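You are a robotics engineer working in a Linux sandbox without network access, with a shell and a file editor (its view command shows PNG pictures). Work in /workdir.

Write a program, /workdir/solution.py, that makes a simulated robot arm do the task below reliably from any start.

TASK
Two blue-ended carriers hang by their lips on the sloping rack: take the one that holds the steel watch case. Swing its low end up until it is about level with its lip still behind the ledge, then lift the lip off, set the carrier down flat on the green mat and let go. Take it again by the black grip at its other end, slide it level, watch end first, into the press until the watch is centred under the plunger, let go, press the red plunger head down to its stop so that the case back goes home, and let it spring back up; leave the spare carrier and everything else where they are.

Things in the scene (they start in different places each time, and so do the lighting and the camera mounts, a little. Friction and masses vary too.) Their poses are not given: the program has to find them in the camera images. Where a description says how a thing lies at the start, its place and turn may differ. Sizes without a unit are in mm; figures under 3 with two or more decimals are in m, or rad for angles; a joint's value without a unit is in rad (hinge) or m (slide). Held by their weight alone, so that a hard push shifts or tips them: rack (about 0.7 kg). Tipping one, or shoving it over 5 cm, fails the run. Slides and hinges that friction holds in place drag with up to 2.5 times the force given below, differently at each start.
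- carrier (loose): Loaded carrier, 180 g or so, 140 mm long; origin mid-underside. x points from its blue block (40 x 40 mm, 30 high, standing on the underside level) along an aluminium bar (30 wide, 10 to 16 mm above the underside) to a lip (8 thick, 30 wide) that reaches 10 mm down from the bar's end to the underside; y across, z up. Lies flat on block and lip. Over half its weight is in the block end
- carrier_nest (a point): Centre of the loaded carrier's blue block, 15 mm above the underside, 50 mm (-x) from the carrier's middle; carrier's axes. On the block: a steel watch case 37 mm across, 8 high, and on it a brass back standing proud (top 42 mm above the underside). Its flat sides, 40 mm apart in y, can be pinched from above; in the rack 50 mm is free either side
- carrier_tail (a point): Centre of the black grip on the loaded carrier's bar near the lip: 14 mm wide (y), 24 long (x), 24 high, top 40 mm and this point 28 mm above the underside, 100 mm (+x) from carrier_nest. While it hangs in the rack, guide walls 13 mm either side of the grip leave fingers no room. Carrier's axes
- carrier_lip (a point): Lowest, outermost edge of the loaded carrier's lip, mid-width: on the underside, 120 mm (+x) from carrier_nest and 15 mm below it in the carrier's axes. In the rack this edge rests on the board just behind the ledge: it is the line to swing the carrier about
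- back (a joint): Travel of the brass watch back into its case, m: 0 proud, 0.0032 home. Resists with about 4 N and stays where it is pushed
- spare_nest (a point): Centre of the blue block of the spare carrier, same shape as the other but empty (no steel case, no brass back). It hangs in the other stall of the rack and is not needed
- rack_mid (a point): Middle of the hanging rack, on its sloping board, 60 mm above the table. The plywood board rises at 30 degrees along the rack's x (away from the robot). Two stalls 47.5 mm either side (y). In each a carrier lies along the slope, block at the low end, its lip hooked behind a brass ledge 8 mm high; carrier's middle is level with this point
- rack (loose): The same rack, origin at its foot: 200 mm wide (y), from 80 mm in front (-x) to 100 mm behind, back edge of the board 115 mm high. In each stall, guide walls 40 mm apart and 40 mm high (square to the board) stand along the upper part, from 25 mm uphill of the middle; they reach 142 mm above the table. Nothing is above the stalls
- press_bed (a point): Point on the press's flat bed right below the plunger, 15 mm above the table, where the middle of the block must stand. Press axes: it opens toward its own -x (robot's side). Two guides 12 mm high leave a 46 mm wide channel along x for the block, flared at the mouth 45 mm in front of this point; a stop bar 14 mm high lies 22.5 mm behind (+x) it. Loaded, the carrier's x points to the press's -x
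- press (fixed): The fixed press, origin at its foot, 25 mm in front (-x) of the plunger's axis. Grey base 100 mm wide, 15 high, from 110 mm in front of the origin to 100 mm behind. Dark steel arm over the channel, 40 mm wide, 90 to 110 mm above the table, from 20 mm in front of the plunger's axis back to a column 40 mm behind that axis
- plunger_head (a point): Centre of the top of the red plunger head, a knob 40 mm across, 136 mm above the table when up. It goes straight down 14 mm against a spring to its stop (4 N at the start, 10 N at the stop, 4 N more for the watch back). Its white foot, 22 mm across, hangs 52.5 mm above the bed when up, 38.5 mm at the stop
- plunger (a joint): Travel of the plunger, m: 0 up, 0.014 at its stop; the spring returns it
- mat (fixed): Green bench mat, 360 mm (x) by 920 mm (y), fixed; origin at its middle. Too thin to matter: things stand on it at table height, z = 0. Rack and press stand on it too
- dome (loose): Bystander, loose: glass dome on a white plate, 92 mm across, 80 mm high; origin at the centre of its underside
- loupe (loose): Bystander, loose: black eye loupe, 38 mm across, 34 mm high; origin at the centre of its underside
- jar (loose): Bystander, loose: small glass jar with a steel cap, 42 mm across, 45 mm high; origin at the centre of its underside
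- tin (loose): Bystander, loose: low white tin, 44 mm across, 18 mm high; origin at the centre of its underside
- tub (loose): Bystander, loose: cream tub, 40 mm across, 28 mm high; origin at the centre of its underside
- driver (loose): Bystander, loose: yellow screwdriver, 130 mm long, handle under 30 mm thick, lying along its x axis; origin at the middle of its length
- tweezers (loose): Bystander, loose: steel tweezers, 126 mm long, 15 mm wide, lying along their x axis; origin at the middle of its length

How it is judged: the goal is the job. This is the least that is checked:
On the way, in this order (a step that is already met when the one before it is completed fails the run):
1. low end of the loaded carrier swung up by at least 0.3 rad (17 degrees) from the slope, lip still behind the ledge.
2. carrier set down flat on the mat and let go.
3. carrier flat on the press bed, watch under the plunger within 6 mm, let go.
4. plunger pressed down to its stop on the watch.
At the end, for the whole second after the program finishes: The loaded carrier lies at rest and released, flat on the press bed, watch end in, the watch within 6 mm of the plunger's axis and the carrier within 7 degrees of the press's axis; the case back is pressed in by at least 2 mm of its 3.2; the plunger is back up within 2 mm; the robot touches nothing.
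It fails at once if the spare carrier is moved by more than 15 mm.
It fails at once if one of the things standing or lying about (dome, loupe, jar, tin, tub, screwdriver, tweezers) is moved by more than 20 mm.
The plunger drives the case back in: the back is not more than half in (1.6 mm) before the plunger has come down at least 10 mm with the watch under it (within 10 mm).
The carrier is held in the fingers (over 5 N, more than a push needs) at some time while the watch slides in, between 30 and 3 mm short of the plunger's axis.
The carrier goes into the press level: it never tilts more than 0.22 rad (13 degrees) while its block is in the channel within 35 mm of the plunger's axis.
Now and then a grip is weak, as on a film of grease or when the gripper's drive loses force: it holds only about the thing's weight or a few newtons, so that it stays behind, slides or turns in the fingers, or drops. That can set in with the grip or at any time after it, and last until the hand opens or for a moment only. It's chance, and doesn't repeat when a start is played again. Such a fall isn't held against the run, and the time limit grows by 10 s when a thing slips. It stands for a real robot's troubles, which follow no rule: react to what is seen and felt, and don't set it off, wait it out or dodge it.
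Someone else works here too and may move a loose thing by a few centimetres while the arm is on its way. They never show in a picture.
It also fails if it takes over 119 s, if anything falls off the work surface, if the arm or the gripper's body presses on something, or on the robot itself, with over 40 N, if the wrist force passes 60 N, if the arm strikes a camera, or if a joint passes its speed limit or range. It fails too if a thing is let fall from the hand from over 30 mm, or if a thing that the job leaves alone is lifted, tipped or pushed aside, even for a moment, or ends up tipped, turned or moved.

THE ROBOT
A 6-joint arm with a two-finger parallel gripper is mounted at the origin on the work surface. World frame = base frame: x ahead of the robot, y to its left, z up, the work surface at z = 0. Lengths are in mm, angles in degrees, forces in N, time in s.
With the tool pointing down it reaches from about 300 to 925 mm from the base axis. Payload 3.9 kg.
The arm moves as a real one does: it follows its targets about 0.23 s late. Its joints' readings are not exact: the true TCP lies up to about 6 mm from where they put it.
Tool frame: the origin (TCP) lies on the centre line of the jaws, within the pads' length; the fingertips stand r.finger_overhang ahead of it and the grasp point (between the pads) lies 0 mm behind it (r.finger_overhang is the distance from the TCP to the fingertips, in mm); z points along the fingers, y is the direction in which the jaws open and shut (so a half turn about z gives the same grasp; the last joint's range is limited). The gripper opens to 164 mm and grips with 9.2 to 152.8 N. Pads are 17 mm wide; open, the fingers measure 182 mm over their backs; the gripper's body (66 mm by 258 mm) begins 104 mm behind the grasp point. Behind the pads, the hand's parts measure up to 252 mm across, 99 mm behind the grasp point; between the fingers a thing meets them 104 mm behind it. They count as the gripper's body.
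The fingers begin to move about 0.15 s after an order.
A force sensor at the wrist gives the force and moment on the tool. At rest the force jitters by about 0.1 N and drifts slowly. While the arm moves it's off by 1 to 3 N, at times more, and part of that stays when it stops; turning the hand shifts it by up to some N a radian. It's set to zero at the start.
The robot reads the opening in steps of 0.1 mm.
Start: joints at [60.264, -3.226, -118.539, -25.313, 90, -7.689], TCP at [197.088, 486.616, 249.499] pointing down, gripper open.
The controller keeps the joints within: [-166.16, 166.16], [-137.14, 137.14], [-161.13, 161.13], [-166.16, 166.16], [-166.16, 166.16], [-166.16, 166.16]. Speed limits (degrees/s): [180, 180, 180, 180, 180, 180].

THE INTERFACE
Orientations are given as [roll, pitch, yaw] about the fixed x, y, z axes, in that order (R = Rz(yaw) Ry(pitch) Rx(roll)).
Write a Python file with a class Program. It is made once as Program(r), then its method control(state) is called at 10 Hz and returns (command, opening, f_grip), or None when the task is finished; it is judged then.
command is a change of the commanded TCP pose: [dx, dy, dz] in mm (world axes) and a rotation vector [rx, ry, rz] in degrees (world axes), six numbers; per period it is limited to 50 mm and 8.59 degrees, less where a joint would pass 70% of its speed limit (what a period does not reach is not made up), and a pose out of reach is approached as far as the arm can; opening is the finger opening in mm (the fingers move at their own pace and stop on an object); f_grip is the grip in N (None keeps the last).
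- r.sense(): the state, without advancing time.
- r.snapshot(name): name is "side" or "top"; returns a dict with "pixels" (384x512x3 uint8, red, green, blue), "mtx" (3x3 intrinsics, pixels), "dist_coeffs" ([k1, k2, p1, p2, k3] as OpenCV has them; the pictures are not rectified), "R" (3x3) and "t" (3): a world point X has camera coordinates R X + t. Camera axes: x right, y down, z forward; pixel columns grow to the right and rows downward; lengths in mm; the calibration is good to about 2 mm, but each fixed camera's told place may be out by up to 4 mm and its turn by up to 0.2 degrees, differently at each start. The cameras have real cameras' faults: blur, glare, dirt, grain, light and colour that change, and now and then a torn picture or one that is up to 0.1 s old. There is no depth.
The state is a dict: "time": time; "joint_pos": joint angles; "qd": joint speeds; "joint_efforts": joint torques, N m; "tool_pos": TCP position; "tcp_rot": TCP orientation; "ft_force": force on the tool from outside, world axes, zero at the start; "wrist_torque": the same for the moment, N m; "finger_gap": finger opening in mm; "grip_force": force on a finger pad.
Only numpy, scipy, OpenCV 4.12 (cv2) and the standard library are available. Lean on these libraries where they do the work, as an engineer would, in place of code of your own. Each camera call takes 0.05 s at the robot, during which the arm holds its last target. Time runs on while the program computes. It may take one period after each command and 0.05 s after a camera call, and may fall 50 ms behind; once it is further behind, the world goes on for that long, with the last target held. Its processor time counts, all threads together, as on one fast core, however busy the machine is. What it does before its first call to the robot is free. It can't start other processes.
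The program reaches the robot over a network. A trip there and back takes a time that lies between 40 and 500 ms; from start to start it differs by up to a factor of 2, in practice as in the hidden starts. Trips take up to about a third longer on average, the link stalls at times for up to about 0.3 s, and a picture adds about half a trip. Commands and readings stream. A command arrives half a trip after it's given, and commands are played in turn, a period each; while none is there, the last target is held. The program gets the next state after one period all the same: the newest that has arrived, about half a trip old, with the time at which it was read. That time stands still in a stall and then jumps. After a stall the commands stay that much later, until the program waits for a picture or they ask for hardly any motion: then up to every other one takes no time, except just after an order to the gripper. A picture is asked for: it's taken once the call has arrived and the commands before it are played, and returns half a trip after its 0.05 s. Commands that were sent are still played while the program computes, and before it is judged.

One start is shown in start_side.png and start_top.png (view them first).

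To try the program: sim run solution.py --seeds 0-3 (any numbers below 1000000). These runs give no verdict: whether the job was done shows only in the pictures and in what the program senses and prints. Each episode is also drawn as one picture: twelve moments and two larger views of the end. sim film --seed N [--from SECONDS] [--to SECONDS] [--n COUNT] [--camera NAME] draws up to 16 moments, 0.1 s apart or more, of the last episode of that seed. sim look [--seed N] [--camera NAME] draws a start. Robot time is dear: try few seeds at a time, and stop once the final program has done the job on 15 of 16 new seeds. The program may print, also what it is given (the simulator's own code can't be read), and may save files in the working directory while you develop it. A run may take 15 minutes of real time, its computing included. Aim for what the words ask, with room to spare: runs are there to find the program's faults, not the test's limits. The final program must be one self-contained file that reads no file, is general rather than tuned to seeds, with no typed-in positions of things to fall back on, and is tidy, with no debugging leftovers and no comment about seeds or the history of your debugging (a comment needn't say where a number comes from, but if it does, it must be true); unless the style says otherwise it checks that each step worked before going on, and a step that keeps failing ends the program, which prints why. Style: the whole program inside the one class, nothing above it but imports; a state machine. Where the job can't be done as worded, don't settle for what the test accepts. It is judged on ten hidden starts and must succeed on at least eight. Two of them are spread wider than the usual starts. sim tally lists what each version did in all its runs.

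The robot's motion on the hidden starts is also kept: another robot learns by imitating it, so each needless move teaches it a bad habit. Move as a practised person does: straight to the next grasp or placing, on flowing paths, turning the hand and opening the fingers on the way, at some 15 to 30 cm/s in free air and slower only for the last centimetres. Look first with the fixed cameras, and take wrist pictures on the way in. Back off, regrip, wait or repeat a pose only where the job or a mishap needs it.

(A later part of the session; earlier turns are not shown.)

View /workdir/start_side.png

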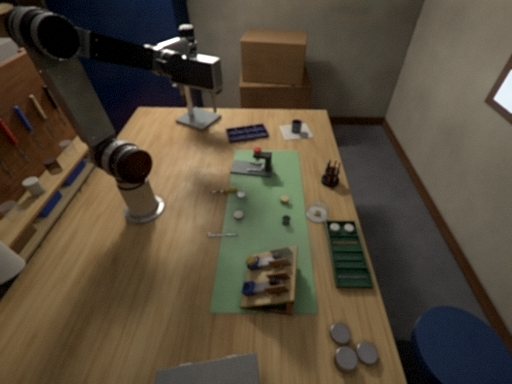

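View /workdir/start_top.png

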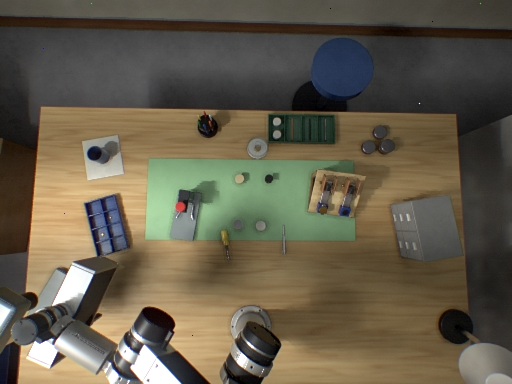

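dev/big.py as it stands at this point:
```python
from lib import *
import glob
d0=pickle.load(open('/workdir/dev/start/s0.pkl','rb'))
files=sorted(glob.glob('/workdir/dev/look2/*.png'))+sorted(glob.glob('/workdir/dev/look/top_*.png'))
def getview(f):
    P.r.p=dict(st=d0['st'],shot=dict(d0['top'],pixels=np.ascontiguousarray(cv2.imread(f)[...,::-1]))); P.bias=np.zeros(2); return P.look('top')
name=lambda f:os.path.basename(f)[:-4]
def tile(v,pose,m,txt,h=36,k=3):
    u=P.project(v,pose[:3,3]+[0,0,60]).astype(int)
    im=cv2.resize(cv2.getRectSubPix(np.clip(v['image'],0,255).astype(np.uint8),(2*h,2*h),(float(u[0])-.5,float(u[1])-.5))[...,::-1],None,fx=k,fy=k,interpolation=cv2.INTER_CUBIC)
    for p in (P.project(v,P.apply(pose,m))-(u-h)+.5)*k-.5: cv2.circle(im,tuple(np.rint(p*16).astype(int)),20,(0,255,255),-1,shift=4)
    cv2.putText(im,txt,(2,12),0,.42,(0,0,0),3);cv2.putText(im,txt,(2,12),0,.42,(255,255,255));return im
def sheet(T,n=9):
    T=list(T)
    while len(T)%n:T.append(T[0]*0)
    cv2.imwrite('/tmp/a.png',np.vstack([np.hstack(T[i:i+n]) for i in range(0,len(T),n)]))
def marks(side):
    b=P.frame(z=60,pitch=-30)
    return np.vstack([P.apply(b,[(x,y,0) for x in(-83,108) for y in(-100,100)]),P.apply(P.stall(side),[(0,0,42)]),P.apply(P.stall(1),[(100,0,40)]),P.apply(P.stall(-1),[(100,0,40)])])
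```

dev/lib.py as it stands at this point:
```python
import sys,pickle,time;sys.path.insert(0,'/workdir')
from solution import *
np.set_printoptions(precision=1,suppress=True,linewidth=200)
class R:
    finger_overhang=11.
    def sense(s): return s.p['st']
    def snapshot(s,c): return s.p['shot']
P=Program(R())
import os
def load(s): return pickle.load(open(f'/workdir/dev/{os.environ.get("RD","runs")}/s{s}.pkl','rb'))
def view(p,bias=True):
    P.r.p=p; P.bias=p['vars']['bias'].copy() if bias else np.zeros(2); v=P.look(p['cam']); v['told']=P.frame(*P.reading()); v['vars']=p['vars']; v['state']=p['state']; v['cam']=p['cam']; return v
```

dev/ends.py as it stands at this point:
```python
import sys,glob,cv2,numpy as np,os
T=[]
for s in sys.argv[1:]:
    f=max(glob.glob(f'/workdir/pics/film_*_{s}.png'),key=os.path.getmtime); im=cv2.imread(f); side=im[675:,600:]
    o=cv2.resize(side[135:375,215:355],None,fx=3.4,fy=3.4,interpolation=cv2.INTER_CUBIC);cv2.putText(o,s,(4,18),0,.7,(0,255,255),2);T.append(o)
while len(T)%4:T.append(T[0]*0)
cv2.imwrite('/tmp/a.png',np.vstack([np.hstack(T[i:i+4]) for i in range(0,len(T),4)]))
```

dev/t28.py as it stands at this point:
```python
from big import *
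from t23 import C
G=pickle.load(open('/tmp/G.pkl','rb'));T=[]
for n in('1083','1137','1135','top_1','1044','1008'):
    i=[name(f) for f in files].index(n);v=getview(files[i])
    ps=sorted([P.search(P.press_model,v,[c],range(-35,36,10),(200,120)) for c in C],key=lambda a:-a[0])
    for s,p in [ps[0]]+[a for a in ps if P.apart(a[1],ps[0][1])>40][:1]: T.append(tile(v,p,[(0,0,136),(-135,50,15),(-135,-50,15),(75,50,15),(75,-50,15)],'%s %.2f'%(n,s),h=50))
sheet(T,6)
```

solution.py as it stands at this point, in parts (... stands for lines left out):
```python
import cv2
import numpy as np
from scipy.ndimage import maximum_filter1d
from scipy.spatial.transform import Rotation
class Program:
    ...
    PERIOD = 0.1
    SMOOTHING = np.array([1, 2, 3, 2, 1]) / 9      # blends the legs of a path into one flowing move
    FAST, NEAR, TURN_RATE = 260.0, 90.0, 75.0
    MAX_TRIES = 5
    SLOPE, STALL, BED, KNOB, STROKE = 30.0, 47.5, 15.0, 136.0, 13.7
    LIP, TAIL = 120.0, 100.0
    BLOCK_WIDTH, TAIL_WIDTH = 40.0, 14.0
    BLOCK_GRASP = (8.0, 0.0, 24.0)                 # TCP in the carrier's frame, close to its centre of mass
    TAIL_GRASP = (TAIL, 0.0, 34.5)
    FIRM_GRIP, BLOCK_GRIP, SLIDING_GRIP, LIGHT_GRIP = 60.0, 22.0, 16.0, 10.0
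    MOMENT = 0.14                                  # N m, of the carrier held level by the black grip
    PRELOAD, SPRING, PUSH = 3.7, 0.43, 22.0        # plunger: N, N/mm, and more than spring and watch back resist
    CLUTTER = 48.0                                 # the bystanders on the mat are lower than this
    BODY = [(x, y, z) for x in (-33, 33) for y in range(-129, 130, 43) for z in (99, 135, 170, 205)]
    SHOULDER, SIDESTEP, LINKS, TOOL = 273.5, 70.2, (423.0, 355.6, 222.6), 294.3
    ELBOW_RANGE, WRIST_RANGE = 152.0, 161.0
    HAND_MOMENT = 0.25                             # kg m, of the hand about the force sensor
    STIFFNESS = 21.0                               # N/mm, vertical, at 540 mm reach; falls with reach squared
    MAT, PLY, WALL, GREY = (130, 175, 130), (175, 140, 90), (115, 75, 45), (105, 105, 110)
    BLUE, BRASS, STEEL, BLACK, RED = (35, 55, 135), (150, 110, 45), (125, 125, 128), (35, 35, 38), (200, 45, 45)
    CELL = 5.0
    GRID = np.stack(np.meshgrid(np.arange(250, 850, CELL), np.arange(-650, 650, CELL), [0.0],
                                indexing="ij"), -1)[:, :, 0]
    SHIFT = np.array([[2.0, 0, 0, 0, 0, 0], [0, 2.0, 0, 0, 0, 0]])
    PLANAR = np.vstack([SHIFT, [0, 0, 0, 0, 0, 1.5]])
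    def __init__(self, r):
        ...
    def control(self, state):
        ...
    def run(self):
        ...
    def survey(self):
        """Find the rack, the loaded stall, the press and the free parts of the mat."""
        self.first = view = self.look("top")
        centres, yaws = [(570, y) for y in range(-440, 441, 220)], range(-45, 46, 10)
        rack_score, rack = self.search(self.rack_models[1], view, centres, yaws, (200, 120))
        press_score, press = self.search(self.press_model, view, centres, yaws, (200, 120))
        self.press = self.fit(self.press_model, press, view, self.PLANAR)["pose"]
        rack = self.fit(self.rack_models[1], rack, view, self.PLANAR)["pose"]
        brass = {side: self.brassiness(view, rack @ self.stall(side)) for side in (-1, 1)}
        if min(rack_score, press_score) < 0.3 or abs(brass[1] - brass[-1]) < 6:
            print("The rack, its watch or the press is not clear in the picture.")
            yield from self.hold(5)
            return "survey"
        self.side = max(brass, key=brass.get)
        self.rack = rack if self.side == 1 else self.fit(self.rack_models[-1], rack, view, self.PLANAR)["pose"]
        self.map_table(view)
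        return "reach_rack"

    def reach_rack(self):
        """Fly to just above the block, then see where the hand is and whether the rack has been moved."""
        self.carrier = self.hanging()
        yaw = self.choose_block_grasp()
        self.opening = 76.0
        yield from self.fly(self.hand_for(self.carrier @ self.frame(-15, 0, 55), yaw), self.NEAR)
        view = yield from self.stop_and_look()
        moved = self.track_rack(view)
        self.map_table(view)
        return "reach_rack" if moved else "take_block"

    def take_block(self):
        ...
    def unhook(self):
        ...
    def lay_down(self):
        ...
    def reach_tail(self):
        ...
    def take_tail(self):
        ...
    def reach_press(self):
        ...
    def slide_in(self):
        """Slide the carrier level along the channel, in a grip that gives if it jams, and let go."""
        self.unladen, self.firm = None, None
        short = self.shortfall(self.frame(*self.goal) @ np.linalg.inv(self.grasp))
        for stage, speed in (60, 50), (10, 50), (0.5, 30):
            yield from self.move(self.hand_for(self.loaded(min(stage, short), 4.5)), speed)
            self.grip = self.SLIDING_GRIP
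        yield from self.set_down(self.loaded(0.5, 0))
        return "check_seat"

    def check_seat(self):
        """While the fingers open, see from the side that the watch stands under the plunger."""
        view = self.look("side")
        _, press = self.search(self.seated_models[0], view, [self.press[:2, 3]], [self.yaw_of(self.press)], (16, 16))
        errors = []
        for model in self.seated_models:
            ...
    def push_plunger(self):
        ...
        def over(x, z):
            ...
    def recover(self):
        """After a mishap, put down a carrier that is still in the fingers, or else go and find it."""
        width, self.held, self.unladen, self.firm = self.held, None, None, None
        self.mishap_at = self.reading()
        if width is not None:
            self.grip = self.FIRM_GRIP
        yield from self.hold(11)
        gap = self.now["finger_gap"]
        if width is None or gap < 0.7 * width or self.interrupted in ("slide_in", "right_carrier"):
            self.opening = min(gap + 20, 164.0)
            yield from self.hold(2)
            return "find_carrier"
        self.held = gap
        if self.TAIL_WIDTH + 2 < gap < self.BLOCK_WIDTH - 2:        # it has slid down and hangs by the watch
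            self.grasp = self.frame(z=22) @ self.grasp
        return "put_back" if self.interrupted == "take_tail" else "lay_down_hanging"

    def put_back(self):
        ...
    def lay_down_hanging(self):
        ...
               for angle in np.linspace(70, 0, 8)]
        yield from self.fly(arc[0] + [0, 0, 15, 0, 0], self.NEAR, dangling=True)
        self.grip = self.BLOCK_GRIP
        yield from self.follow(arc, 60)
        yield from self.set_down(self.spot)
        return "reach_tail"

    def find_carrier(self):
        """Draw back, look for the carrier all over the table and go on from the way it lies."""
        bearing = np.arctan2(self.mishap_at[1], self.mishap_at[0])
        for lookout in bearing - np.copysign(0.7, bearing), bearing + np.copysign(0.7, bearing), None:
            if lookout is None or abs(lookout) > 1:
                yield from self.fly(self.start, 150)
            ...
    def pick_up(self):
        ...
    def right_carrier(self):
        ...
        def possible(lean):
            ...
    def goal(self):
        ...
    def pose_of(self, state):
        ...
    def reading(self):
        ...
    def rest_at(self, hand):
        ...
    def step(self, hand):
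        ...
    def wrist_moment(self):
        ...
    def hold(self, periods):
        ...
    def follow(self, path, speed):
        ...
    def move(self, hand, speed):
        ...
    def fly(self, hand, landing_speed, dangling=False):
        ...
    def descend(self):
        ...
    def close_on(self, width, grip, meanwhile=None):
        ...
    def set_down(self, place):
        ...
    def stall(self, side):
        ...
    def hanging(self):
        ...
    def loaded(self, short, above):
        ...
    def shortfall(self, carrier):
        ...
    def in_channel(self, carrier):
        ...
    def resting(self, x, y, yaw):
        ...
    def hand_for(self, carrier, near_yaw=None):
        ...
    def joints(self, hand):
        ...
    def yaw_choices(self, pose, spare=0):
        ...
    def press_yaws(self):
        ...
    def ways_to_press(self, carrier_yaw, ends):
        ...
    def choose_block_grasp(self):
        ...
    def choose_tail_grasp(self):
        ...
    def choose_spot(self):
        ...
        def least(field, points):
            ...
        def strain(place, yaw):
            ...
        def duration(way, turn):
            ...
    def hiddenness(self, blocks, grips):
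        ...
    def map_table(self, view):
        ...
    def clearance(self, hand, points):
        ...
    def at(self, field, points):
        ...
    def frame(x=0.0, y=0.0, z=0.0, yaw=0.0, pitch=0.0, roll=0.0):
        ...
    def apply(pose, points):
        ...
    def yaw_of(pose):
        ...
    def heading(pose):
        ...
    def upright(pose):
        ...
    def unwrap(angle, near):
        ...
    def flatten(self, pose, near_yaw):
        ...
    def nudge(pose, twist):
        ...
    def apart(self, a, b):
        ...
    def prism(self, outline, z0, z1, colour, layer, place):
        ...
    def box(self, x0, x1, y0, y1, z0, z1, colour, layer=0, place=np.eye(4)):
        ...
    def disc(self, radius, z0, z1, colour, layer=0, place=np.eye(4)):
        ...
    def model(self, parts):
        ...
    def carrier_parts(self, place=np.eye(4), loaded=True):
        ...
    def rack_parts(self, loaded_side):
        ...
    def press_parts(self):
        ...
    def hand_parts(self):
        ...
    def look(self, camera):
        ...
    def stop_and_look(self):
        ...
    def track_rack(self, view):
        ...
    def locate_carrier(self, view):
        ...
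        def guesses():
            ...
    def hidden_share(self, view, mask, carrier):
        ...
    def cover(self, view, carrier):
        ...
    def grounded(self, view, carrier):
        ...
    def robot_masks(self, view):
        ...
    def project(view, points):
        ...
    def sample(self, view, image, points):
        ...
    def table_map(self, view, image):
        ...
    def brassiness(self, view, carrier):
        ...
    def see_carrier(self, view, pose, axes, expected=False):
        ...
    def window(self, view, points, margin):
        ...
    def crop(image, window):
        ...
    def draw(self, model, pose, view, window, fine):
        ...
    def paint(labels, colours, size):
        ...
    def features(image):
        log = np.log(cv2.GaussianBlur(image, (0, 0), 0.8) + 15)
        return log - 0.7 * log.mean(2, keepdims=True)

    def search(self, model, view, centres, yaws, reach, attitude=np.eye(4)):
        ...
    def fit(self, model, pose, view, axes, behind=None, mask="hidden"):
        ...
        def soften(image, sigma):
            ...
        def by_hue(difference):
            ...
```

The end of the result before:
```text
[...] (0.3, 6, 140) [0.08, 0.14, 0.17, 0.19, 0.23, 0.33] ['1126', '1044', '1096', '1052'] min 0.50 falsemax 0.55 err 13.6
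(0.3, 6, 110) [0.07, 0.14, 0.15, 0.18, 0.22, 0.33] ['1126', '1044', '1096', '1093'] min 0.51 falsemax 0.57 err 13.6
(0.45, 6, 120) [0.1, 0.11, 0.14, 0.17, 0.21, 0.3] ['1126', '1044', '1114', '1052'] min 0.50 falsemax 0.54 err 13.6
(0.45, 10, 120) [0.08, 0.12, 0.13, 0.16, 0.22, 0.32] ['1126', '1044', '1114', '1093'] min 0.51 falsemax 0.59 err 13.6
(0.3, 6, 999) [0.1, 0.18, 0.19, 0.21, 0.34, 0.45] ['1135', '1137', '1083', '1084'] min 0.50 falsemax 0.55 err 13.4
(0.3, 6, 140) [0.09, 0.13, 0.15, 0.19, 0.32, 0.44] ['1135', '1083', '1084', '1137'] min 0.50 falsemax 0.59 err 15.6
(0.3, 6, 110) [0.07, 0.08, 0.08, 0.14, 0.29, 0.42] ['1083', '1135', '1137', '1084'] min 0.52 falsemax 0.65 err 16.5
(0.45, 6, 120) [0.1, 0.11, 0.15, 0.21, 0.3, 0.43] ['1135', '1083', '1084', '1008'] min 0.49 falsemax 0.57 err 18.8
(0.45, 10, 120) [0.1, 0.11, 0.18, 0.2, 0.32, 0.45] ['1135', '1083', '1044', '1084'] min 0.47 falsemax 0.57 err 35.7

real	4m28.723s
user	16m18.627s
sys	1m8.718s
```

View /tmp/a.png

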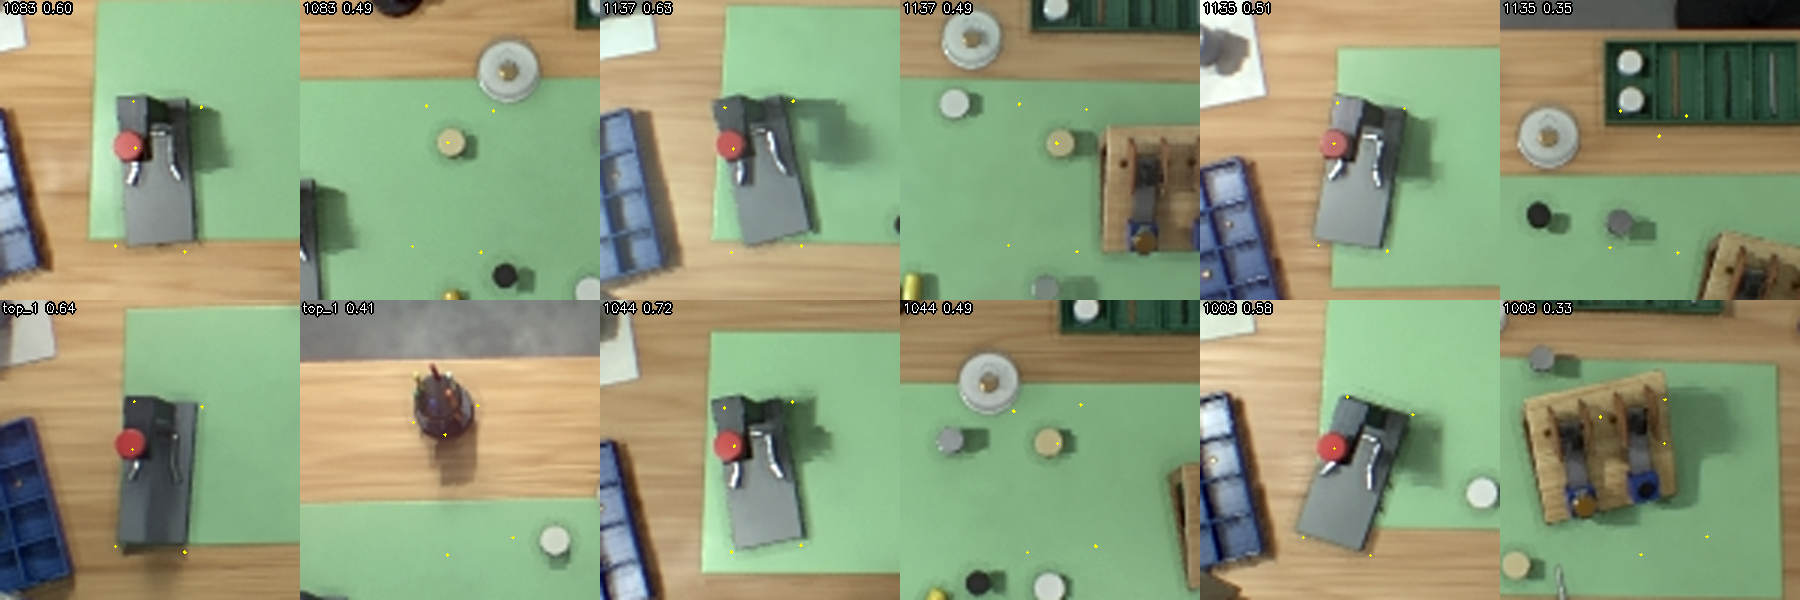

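```bash
cd /workdir && cp solution.py dev/v3.py && python3 - <<'E'
s=open('solution.py').read()
def rep(a,b,n=1):
    global s
    assert s.count(a)==n,(a,s.count(a))
    s=s.replace(a,b)
a=s.index('        rack_score, rack = self.search(');b=s.index('        self.map_table(view)\n        return "reach_rack"\n')
s=s[:a]+'''        racks = {side: self.search(model, view, centres, yaws, (200, 120)) for side, model in self.rack_models.items()}
        self.side = max(racks, key=lambda side: racks[side][0])
        rack_score, self.rack = racks[self.side]
        press_score, self.press = self.search(self.press_model, view, centres, yaws, (200, 120))
        for _ in range(2):
            self.rack = self.fit(self.rack_models[self.side], self.rack, view, self.PLANAR)["pose"]
            self.press = self.fit(self.press_model, self.press, view, self.PLANAR)["pose"]
        loaded, spare = (self.brassiness(view, self.rack @ self.stall(side)) for side in (self.side, -self.side))
        if min(rack_score, press_score) < 0.3 or loaded - spare < 15:
            print("The rack, its watch or the press is not clear in the picture.")
            yield from self.hold(5)
            return "survey"
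'''+s[b:]
rep('''        log = np.log(cv2.GaussianBlur(image, (0, 0), 0.8) + 15)
        return log - 0.7 * log.mean(2, keepdims=True)
''','''        """Local contrasts, those of hue before those of brightness."""
        log = np.log(cv2.GaussianBlur(image, (0, 0), 0.8) + 15)
        log -= 0.7 * log.mean(2, keepdims=True)
        return log - cv2.GaussianBlur(log, (0, 0), 6)
''')
rep("range(-45, 46, 10)","range(-40, 41, 10)")
open('solution.py','w').write(s)
E
cd dev; cat > t29.py <<'E'
from big import *
from multiprocessing import Pool
G=pickle.load(open('/tmp/G.pkl','rb'))
def one(i):
    getview(files[i]);P.free=None;P.now=d0['st'];P.rest_at(P.reading());t=time.process_time();n=len(list(P.survey()));t=time.process_time()-t
    P.carrier=P.hanging();y=P.choose_block_grasp();P.rest_at(P.hand_for(P.carrier,y))
    try: P.choose_spot()
    except RuntimeError as e: print(name(files[i]),e)
    room=cv2.distanceTransform(P.free,cv2.DIST_L2,5)*5
    m=P.at(room,P.apply(P.spot,[(x,y,0) for x in(-20,20,60,120) for y in(-18,18)])).min()
    im=np.clip(P.table_map(P.first,P.first['image']),0,255).astype(np.uint8); im[P.free==0]//=2; im=cv2.resize(im,None,fx=1.8,fy=1.8)
    q=(P.apply(P.spot,[(-20,-20,0),(120,-15,0),(120,15,0),(-20,20,0)])[:,:2]-P.GRID[0,0,:2])/5*1.8; cv2.polylines(im,[q[:,::-1].astype(np.int32)],True,(255,255,255)); im=im[::-1,::-1,::-1].copy()
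    cv2.putText(im,'%s %.0f'%(name(files[i]),m),(2,12),0,.45,(0,255,255))
    return (n,P.apart(P.rack,G[i]['rack']),P.apart(P.press,G[i]['press']),P.side!=G[i]['side'],t,m),im
if __name__=='__main__':
    O=Pool().map(one,range(len(files)));R=np.array([o[0] for o in O])
    for k in range(5): o=np.argsort(-R[:,k])[:6];print(k,[(name(files[i]),round(float(R[i,k]),1)) for i in o],np.median(R[:,k]))
    sheet([O[i][1] for i in np.argsort(R[:,5])[:24]],4)
E
OMP_NUM_THREADS=1 python3 t29.py
cat > t30.py <<'E'
import sys,importlib.util
from lib import *
import v3
Q=v3.Program(R())
for s in [0,1,2,3,4,5,6,7]+list(range(100,108)):
    d=load(s)['pics']
    for k,p in enumerate(d):
        if p['state'] not in('reach_rack','find_carrier','check_seat'): continue
        out=[]
        for X in (Q,P):
            P.r.p=d[0];X.r=P.r;X.bias=np.zeros(2);X.first=X.look('top');P.r.p=p;X.bias=p['vars']['bias'];v=X.look(p['cam'])
            X.rack,X.press,X.side=p['vars']['rack'],p['vars']['press'],int(p['vars']['side'])
            if p['state']=='reach_rack':
                sc,r=X.search(X.rack_models[X.side],v,[X.rack[:2,3]],X.yaw_of(X.rack)+np.arange(-18,19,6),(70,70));out.append('%.2f %.1f'%(sc,X.apart(r,X.rack)))
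            elif p['state']=='find_carrier':
                c=X.locate_carrier(v);out.append(None if c is None else np.r_[c[:3,3],Rotation.from_matrix(c[:3,:3]).as_euler('xyz',degrees=True)].round())
            else:
                _,pr=X.search(X.seated_models[0],v,[X.press[:2,3]],[X.yaw_of(X.press)],(16,16));e=np.array([X.fit(m,pr,v,X.SHIFT)['error'] for m in X.seated_models]);out.append((e/e[0]).round(2).tolist())
        print(s,k,p['state'],*out,sep=' | ')
E
OMP_NUM_THREADS=1 python3 t30.py
```

View /tmp/a.png

```text
0 [('1000', 0.0), ('1001', 0.0), ('1002', 0.0), ('1003', 0.0), ('1004', 0.0), ('1005', 0.0)] 0.0
1 [('1128', 0.5), ('1002', 0.3), ('1042', 0.2), ('1086', 0.2), ('1077', 0.2), ('1041', 0.2)] 0.04720574687237832
2 [('1008', 0.6), ('1123', 0.6), ('top_4', 0.5), ('top_3', 0.4), ('1084', 0.3), ('1077', 0.2)] 0.050923927003958556
3 [('1000', 0.0), ('1001', 0.0), ('1002', 0.0), ('1003', 0.0), ('1004', 0.0), ('1005', 0.0)] 0.0
4 [('1036', 1.2), ('1141', 1.2), ('1040', 1.2), ('1096', 1.2), ('1118', 1.2), ('top_15', 1.2)] 1.1131357350000002
0 | 1 | reach_rack | 0.65 4.3 | 0.65 0.0
0 | 2 | find_carrier | [539. 354.  35.   0. -30. -19.] | [539. 354.  35.   0. -30. -19.]
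0 | 6 | check_seat | [1.0, 1.309999942779541, 1.309999942779541] | [1.0, 1.3200000524520874, 1.309999942779541]
1 | 1 | reach_rack | 0.79 0.0 | 0.85 0.0
1 | 2 | find_carrier | [393. -37.  20. -90.   0.  14.] | [393. -37.  20. -90.   0.  14.]
1 | 4 | find_carrier | [381. -20.   0.   0.   0.  11.] | [381. -20.   0.   0.   0.  11.]
1 | 8 | check_seat | [1.0, 1.1299999952316284, 1.100000023841858] | [1.0, 1.1299999952316284, 1.100000023841858]
2 | 1 | reach_rack | 0.71 0.0 | 0.69 0.0
2 | 3 | find_carrier | [513. -32.   0.   0.   0. -85.] | [513. -32.   0.   0.   0. -85.]
2 | 6 | check_seat | [1.0, 1.2100000381469727, 1.2200000286102295] | [1.0, 1.2100000381469727, 1.2300000190734863]
3 | 1 | reach_rack | 0.71 0.0 | 0.73 0.0
3 | 3 | find_carrier | [523.  46.   0.   0.   0.  92.] | [523.  46.   0.   0.   0.  92.]
3 | 6 | check_seat | [1.0, 1.059999942779541, 1.0700000524520874] | [1.0, 1.059999942779541, 1.0700000524520874]
4 | 1 | reach_rack | 0.60 4.6 | 0.61 0.0
4 | 3 | find_carrier | [ 550. -285.    0.    0.    0. -155.] | [ 550. -285.    0.    0.    0. -155.]
4 | 6 | check_seat | [1.0, 1.059999942779541, 1.1200000047683716] | [1.0, 1.0800000429153442, 1.1299999952316284]
5 | 1 | reach_rack | 0.61 0.0 | 0.74 0.0
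5 | 4 | check_seat | [1.0, 1.1799999475479126, 1.25] | [1.0, 1.1799999475479126, 1.25]
6 | 1 | reach_rack | 0.72 0.0 | 0.68 0.0
6 | 4 | find_carrier | [ 533. -345.   18.    0.    9.  167.] | [ 533. -345.   18.    0.    9.  167.]
6 | 8 | check_seat | [1.0, 1.2300000190734863, 1.190000057220459] | [1.0, 1.2300000190734863, 1.190000057220459]
7 | 1 | reach_rack | 0.52 38.2 | 0.63 38.2
7 | 2 | reach_rack | 0.64 0.0 | 0.71 0.0
7 | 6 | check_seat | [1.0, 1.0499999523162842, 0.9599999785423279] | [1.0, 1.0499999523162842, 0.9599999785423279]
100 | 1 | reach_rack | 0.64 0.0 | 0.62 0.0
100 | 5 | check_seat | [1.0, 1.2400000095367432, 1.2000000476837158] | [1.0, 1.2400000095367432, 1.2000000476837158]
101 | 1 | reach_rack | 0.72 0.0 | 0.71 0.0
101 | 4 | check_seat | [1.0, 1.0800000429153442, 1.059999942779541] | [1.0, 1.090000033378601, 1.059999942779541]
102 | 1 | reach_rack | 0.66 0.0 | 0.69 0.0
102 | 4 | check_seat | [1.0, 1.2200000286102295, 1.2699999809265137] | [1.0, 1.2200000286102295, 1.2699999809265137]
103 | 1 | reach_rack | 0.71 0.0 | 0.72 0.0
103 | 4 | check_seat | [1.0, 1.0700000524520874, 1.0499999523162842] | [1.0, 1.0700000524520874, 1.0499999523162842]
104 | 1 | reach_rack | 0.78 4.3 | 0.77 0.0
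104 | 3 | find_carrier | [526.  27.   0.   0.   0. -85.] | [526.  27.   0.   0.   0. -85.]
104 | 6 | check_seat | [1.0, 1.2699999809265137, 1.159999966621399] | [1.0, 1.2699999809265137, 1.149999976158142]
105 | 1 | reach_rack | 0.73 0.0 | 0.76 0.0
105 | 4 | check_seat | [1.0, 1.2100000381469727, 1.1100000143051147] | [1.0, 1.2300000190734863, 1.1100000143051147]
106 | 1 | reach_rack | 0.72 0.0 | 0.71 0.0
106 | 2 | find_carrier | [537. 271.  36.  -0. -30.   3.] | [537. 271.  36.  -0. -30.   3.]
106 | 3 | reach_rack | 0.68 0.0 | 0.65 0.0
106 | 7 | check_seat | [1.0, 1.0499999523162842, 1.1100000143051147] | [1.0, 1.0499999523162842, 1.1100000143051147]
107 | 1 | reach_rack | 0.73 0.0 | 0.74 0.0
107 | 4 | check_seat | [1.0, 1.2699999809265137, 1.2799999713897705] | [1.0, 1.2699999809265137, 1.2799999713897705]
```

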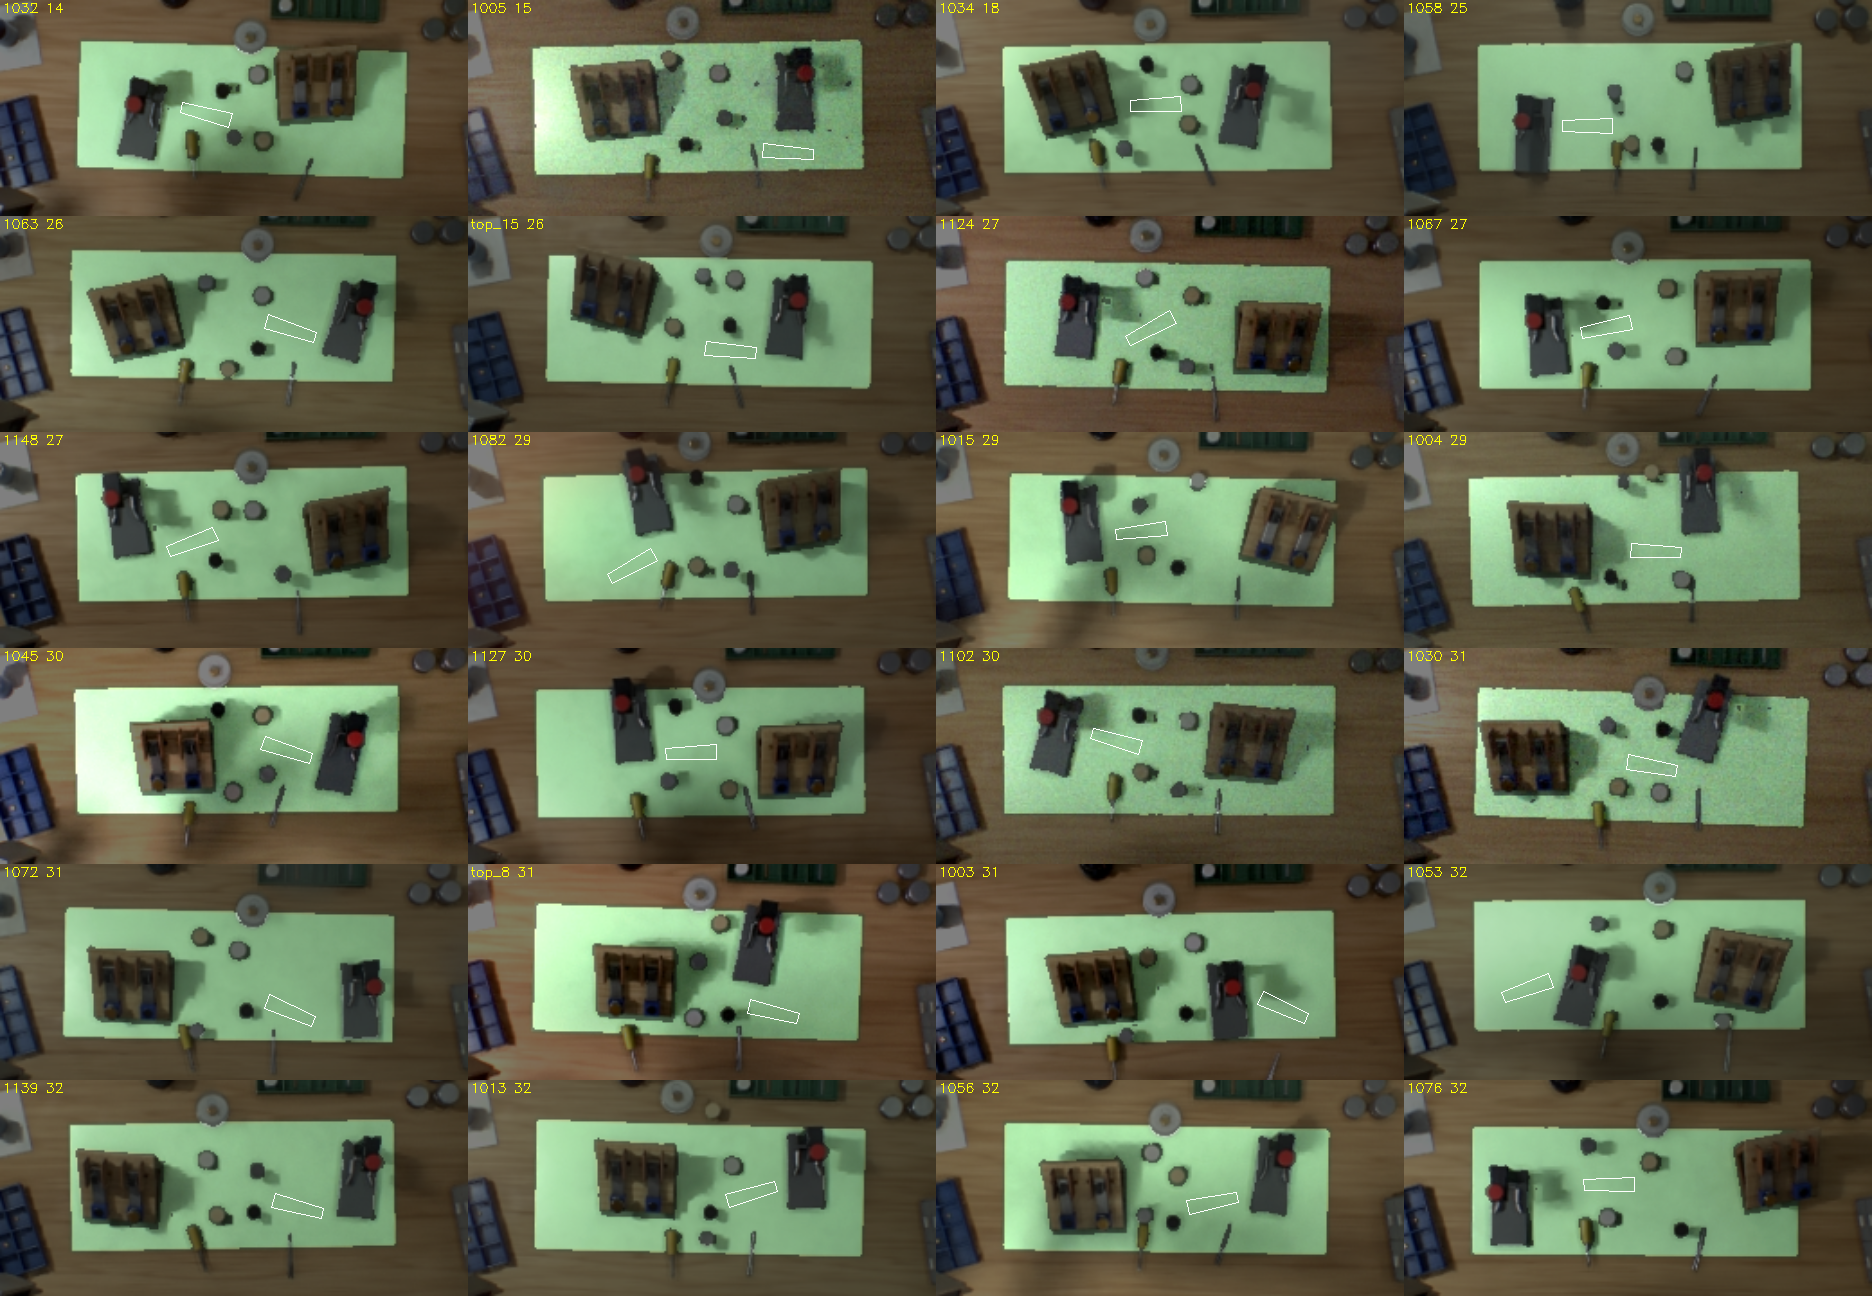

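```bash
cd /workdir/dev && cat > t31.py <<'E'
from big import *
from multiprocessing import Pool
G=pickle.load(open('/tmp/G.pkl','rb'))
def one(i):
    v=getview(files[i]);P.first=v;c=G[i]['rack']@P.stall(G[i]['side'])
    f=P.fit(P.carrier_model,c,v,P.PLANAR);seen=[]
    for colour in P.BLUE,P.BRASS:
        a=f['areas']*np.all(P.carrier_model['stuffs']==colour,axis=1);seen.append(np.log(np.maximum(a@f['colours'],0)/max(a.sum(),8)+15))
    block,back=seen
    return block[2]-block[:2].max(),min(back[:2]-back[2])-max(0,back[0]-back[1]-.45),P.apart(f['pose'],c)
if __name__=='__main__':
    R=np.array(Pool().map(one,range(len(files))))
    print(np.sort(R[:,0])[:8].round(2).tolist(),np.sort(R[:,1])[:8].round(2).tolist(),np.sort(R[:,2])[-8:].round(1).tolist())
E
OMP_NUM_THREADS=1 python3 t31.py; cd ..; awk 'length>120' solution.py; sim run solution.py --seeds 207,300-302 | grep -v -e printed -e drawn; sim tally | tail -1
```

```text
[-0.13, -0.1, -0.08, -0.07, -0.05, -0.03, -0.02, -0.01] [0.02, 0.16, 0.17, 0.19, 0.19, 0.23, 0.23, 0.23] [5.1, 5.2, 5.3, 6.5, 6.6, 6.6, 7.4, 9.0]
seed 207: ran (37.26 s, 0.67 s of it while the program computed)
  peaks (forces smoothed over 0.04 s; joint_speed as a share of its limit): {'wrist_N': 31.09, 'joint_speed': 0.41}
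    15.3 s, take_tail: the grip has weakened
    Done: the case back is pressed home.
seed 300: ran (33.41 s, 0.76 s of it while the program computed)
  peaks (forces smoothed over 0.04 s; joint_speed as a share of its limit): {'wrist_N': 33.07, 'joint_speed': 0.35}
    Done: the case back is pressed home.
seed 301: ran (35.43 s, 0.74 s of it while the program computed)
  peaks (forces smoothed over 0.04 s; joint_speed as a share of its limit): {'wrist_N': 36.48, 'joint_speed': 0.3}
    Done: the case back is pressed home.
seed 302: ran (38.58 s, 0.75 s of it while the program computed)
  peaks (forces smoothed over 0.04 s; joint_speed as a share of its limit): {'wrist_N': 34.13, 'joint_speed': 0.45}
    8.3 s, unhook: the grip has weakened
    Done: the case back is pressed home.
4 run
version 12, solution.py as it stands: 4 runs, on seeds 207,300-302; peak wrist force 36 N, highest fall 0 mm, largest shift of a thing to be left alone 0 mm
```

```bash
cd /workdir && sim run solution.py --seeds 303-307 | grep -v -e printed -e drawn; sim tally | tail -1; python3 dev/ends.py 300 301 302 303 304 305 306 307
```

View /tmp/a.png

```text
seed 303: ran (37.88 s, 0.67 s of it while the program computed)
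  peaks (forces smoothed over 0.04 s; joint_speed as a share of its limit): {'wrist_N': 32.57, 'joint_speed': 0.46}
    Done: the case back is pressed home.
seed 304: ran (33.54 s, 0.7 s of it while the program computed)
  peaks (forces smoothed over 0.04 s; joint_speed as a share of its limit): {'wrist_N': 32.63, 'joint_speed': 0.38}
    Done: the case back is pressed home.
seed 305: ran (32.77 s, 0.7 s of it while the program computed)
  peaks (forces smoothed over 0.04 s; joint_speed as a share of its limit): {'wrist_N': 30.69, 'joint_speed': 0.38}
    Done: the case back is pressed home.
seed 306: ran (37.23 s, 0.7 s of it while the program computed)
  peaks (forces smoothed over 0.04 s; joint_speed as a share of its limit): {'wrist_N': 34.26, 'joint_speed': 0.26}
    Done: the case back is pressed home.
seed 307: ran (33.61 s, 0.82 s of it while the program computed)
  peaks (forces smoothed over 0.04 s; joint_speed as a share of its limit): {'wrist_N': 34.64, 'joint_speed': 0.41}
    Done: the case back is pressed home.
5 run
version 12, solution.py as it stands: 9 runs, on seeds 207,300-307; peak wrist force 36 N, highest fall 0 mm, largest shift of a thing to be left alone 1 mm
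```

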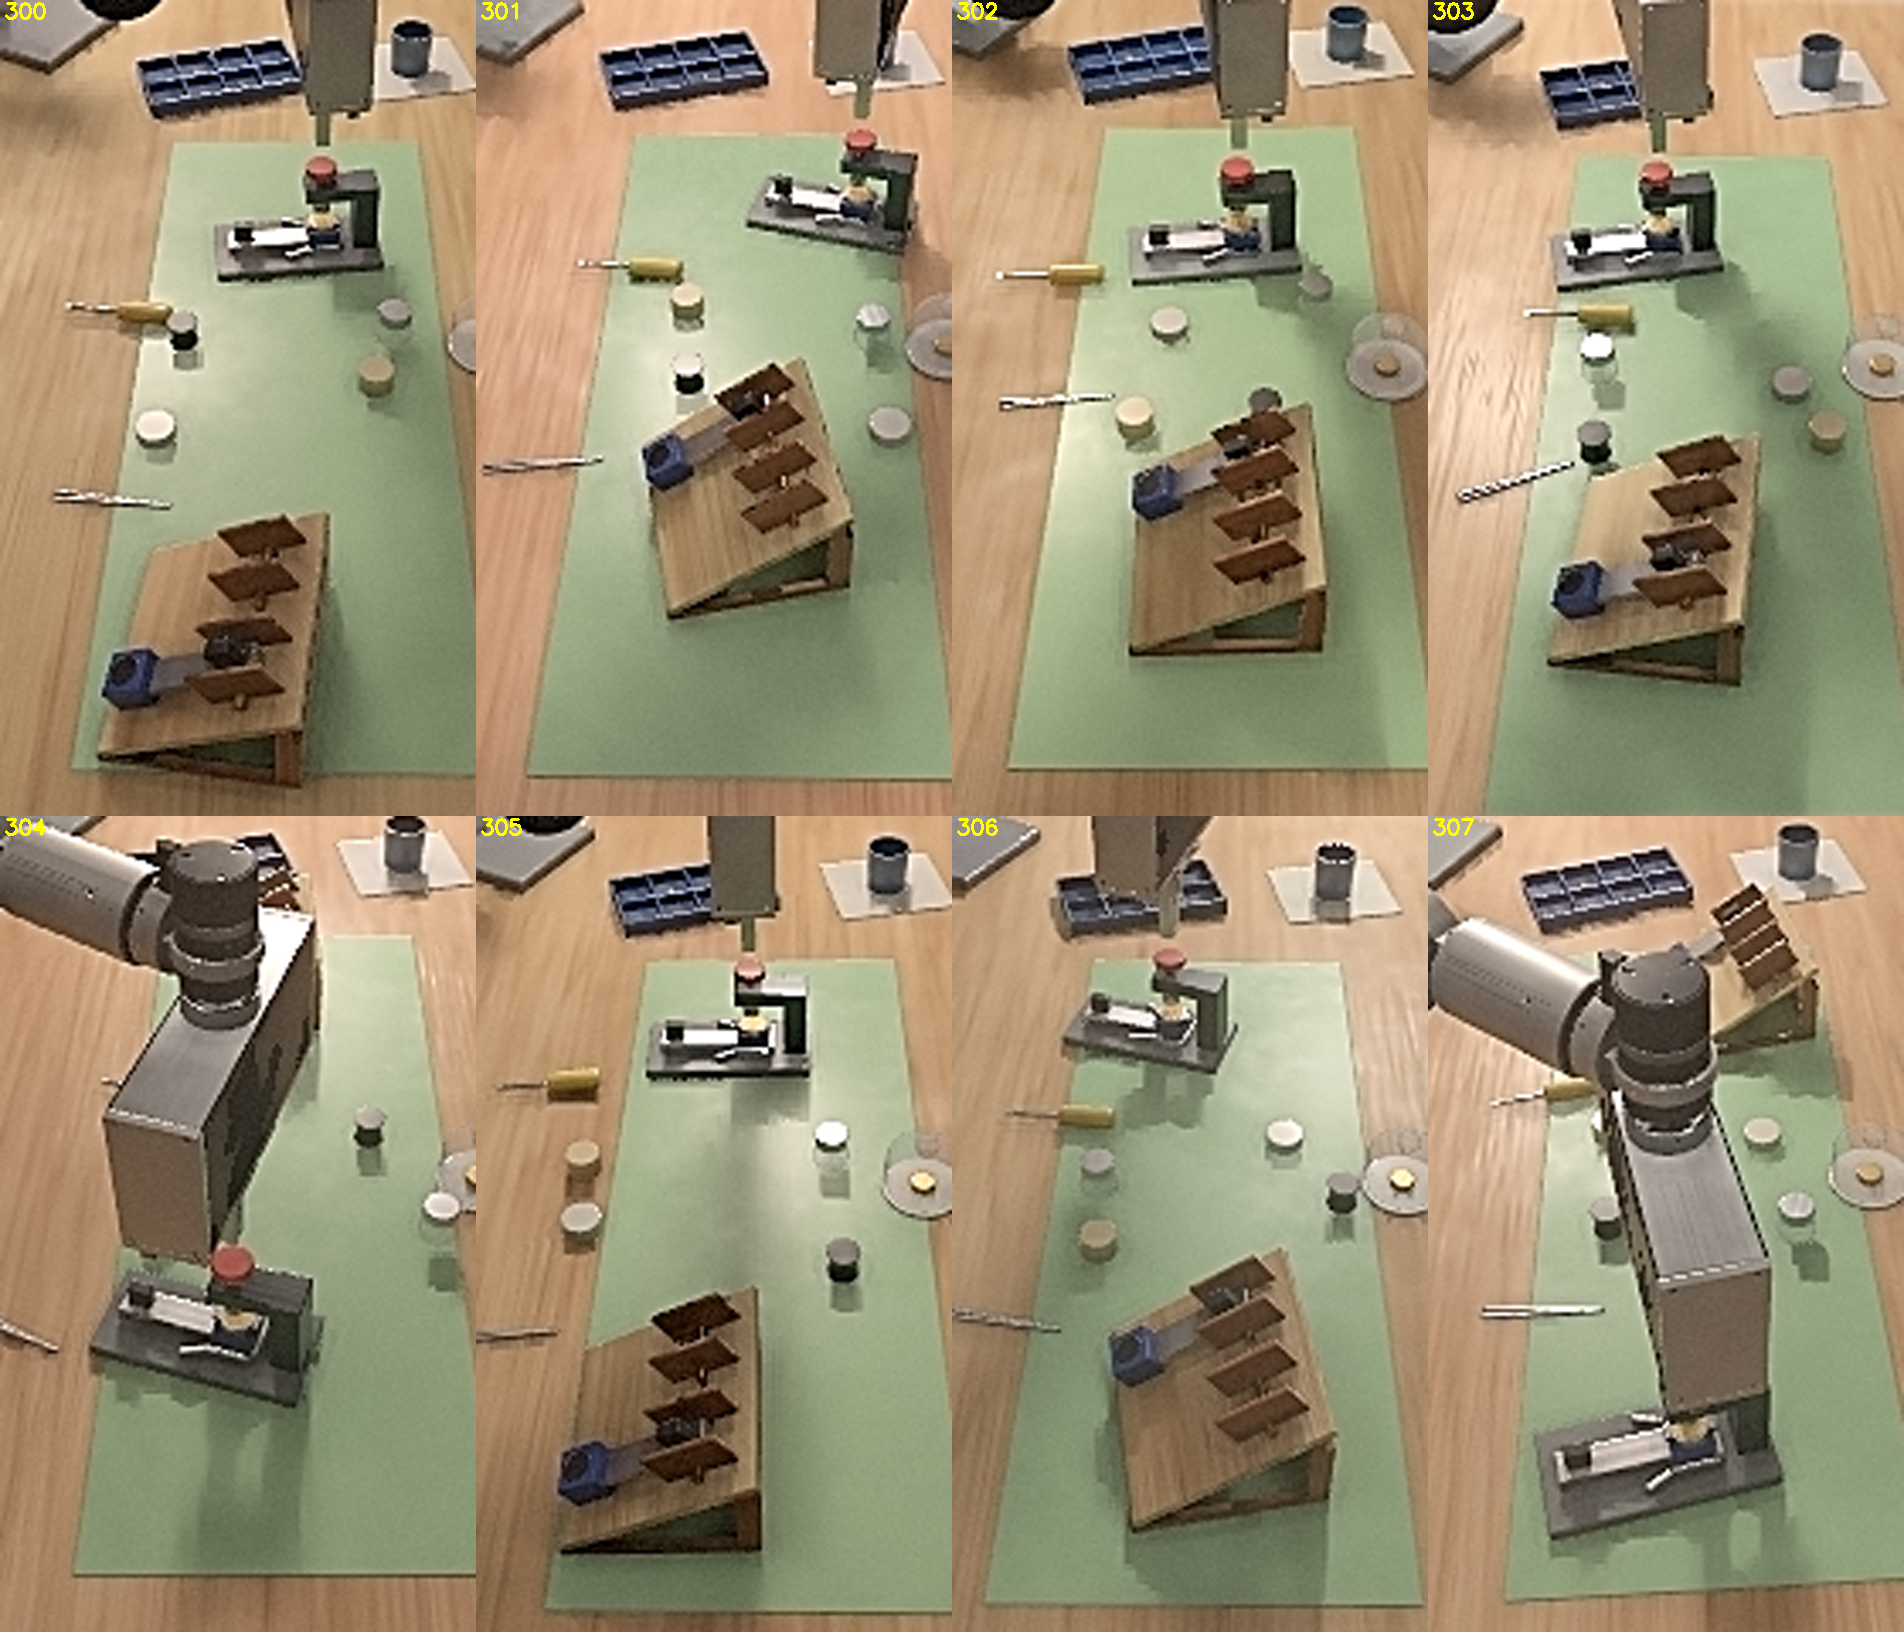

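```bash
cd /workdir && f=$(sim film --seed 302 --from 7.5 --to 12 --n 12 --camera side | awk '/picture/{print $2}'); python3 -c "
import cv2,numpy as np
a=cv2.imread('$f');print(a.shape);cv2.imwrite('/tmp/a.png',cv2.resize(a,None,fx=1.5,fy=1.5,interpolation=cv2.INTER_CUBIC))"
```

View /tmp/a.png

```text
(675, 1200, 3)
```

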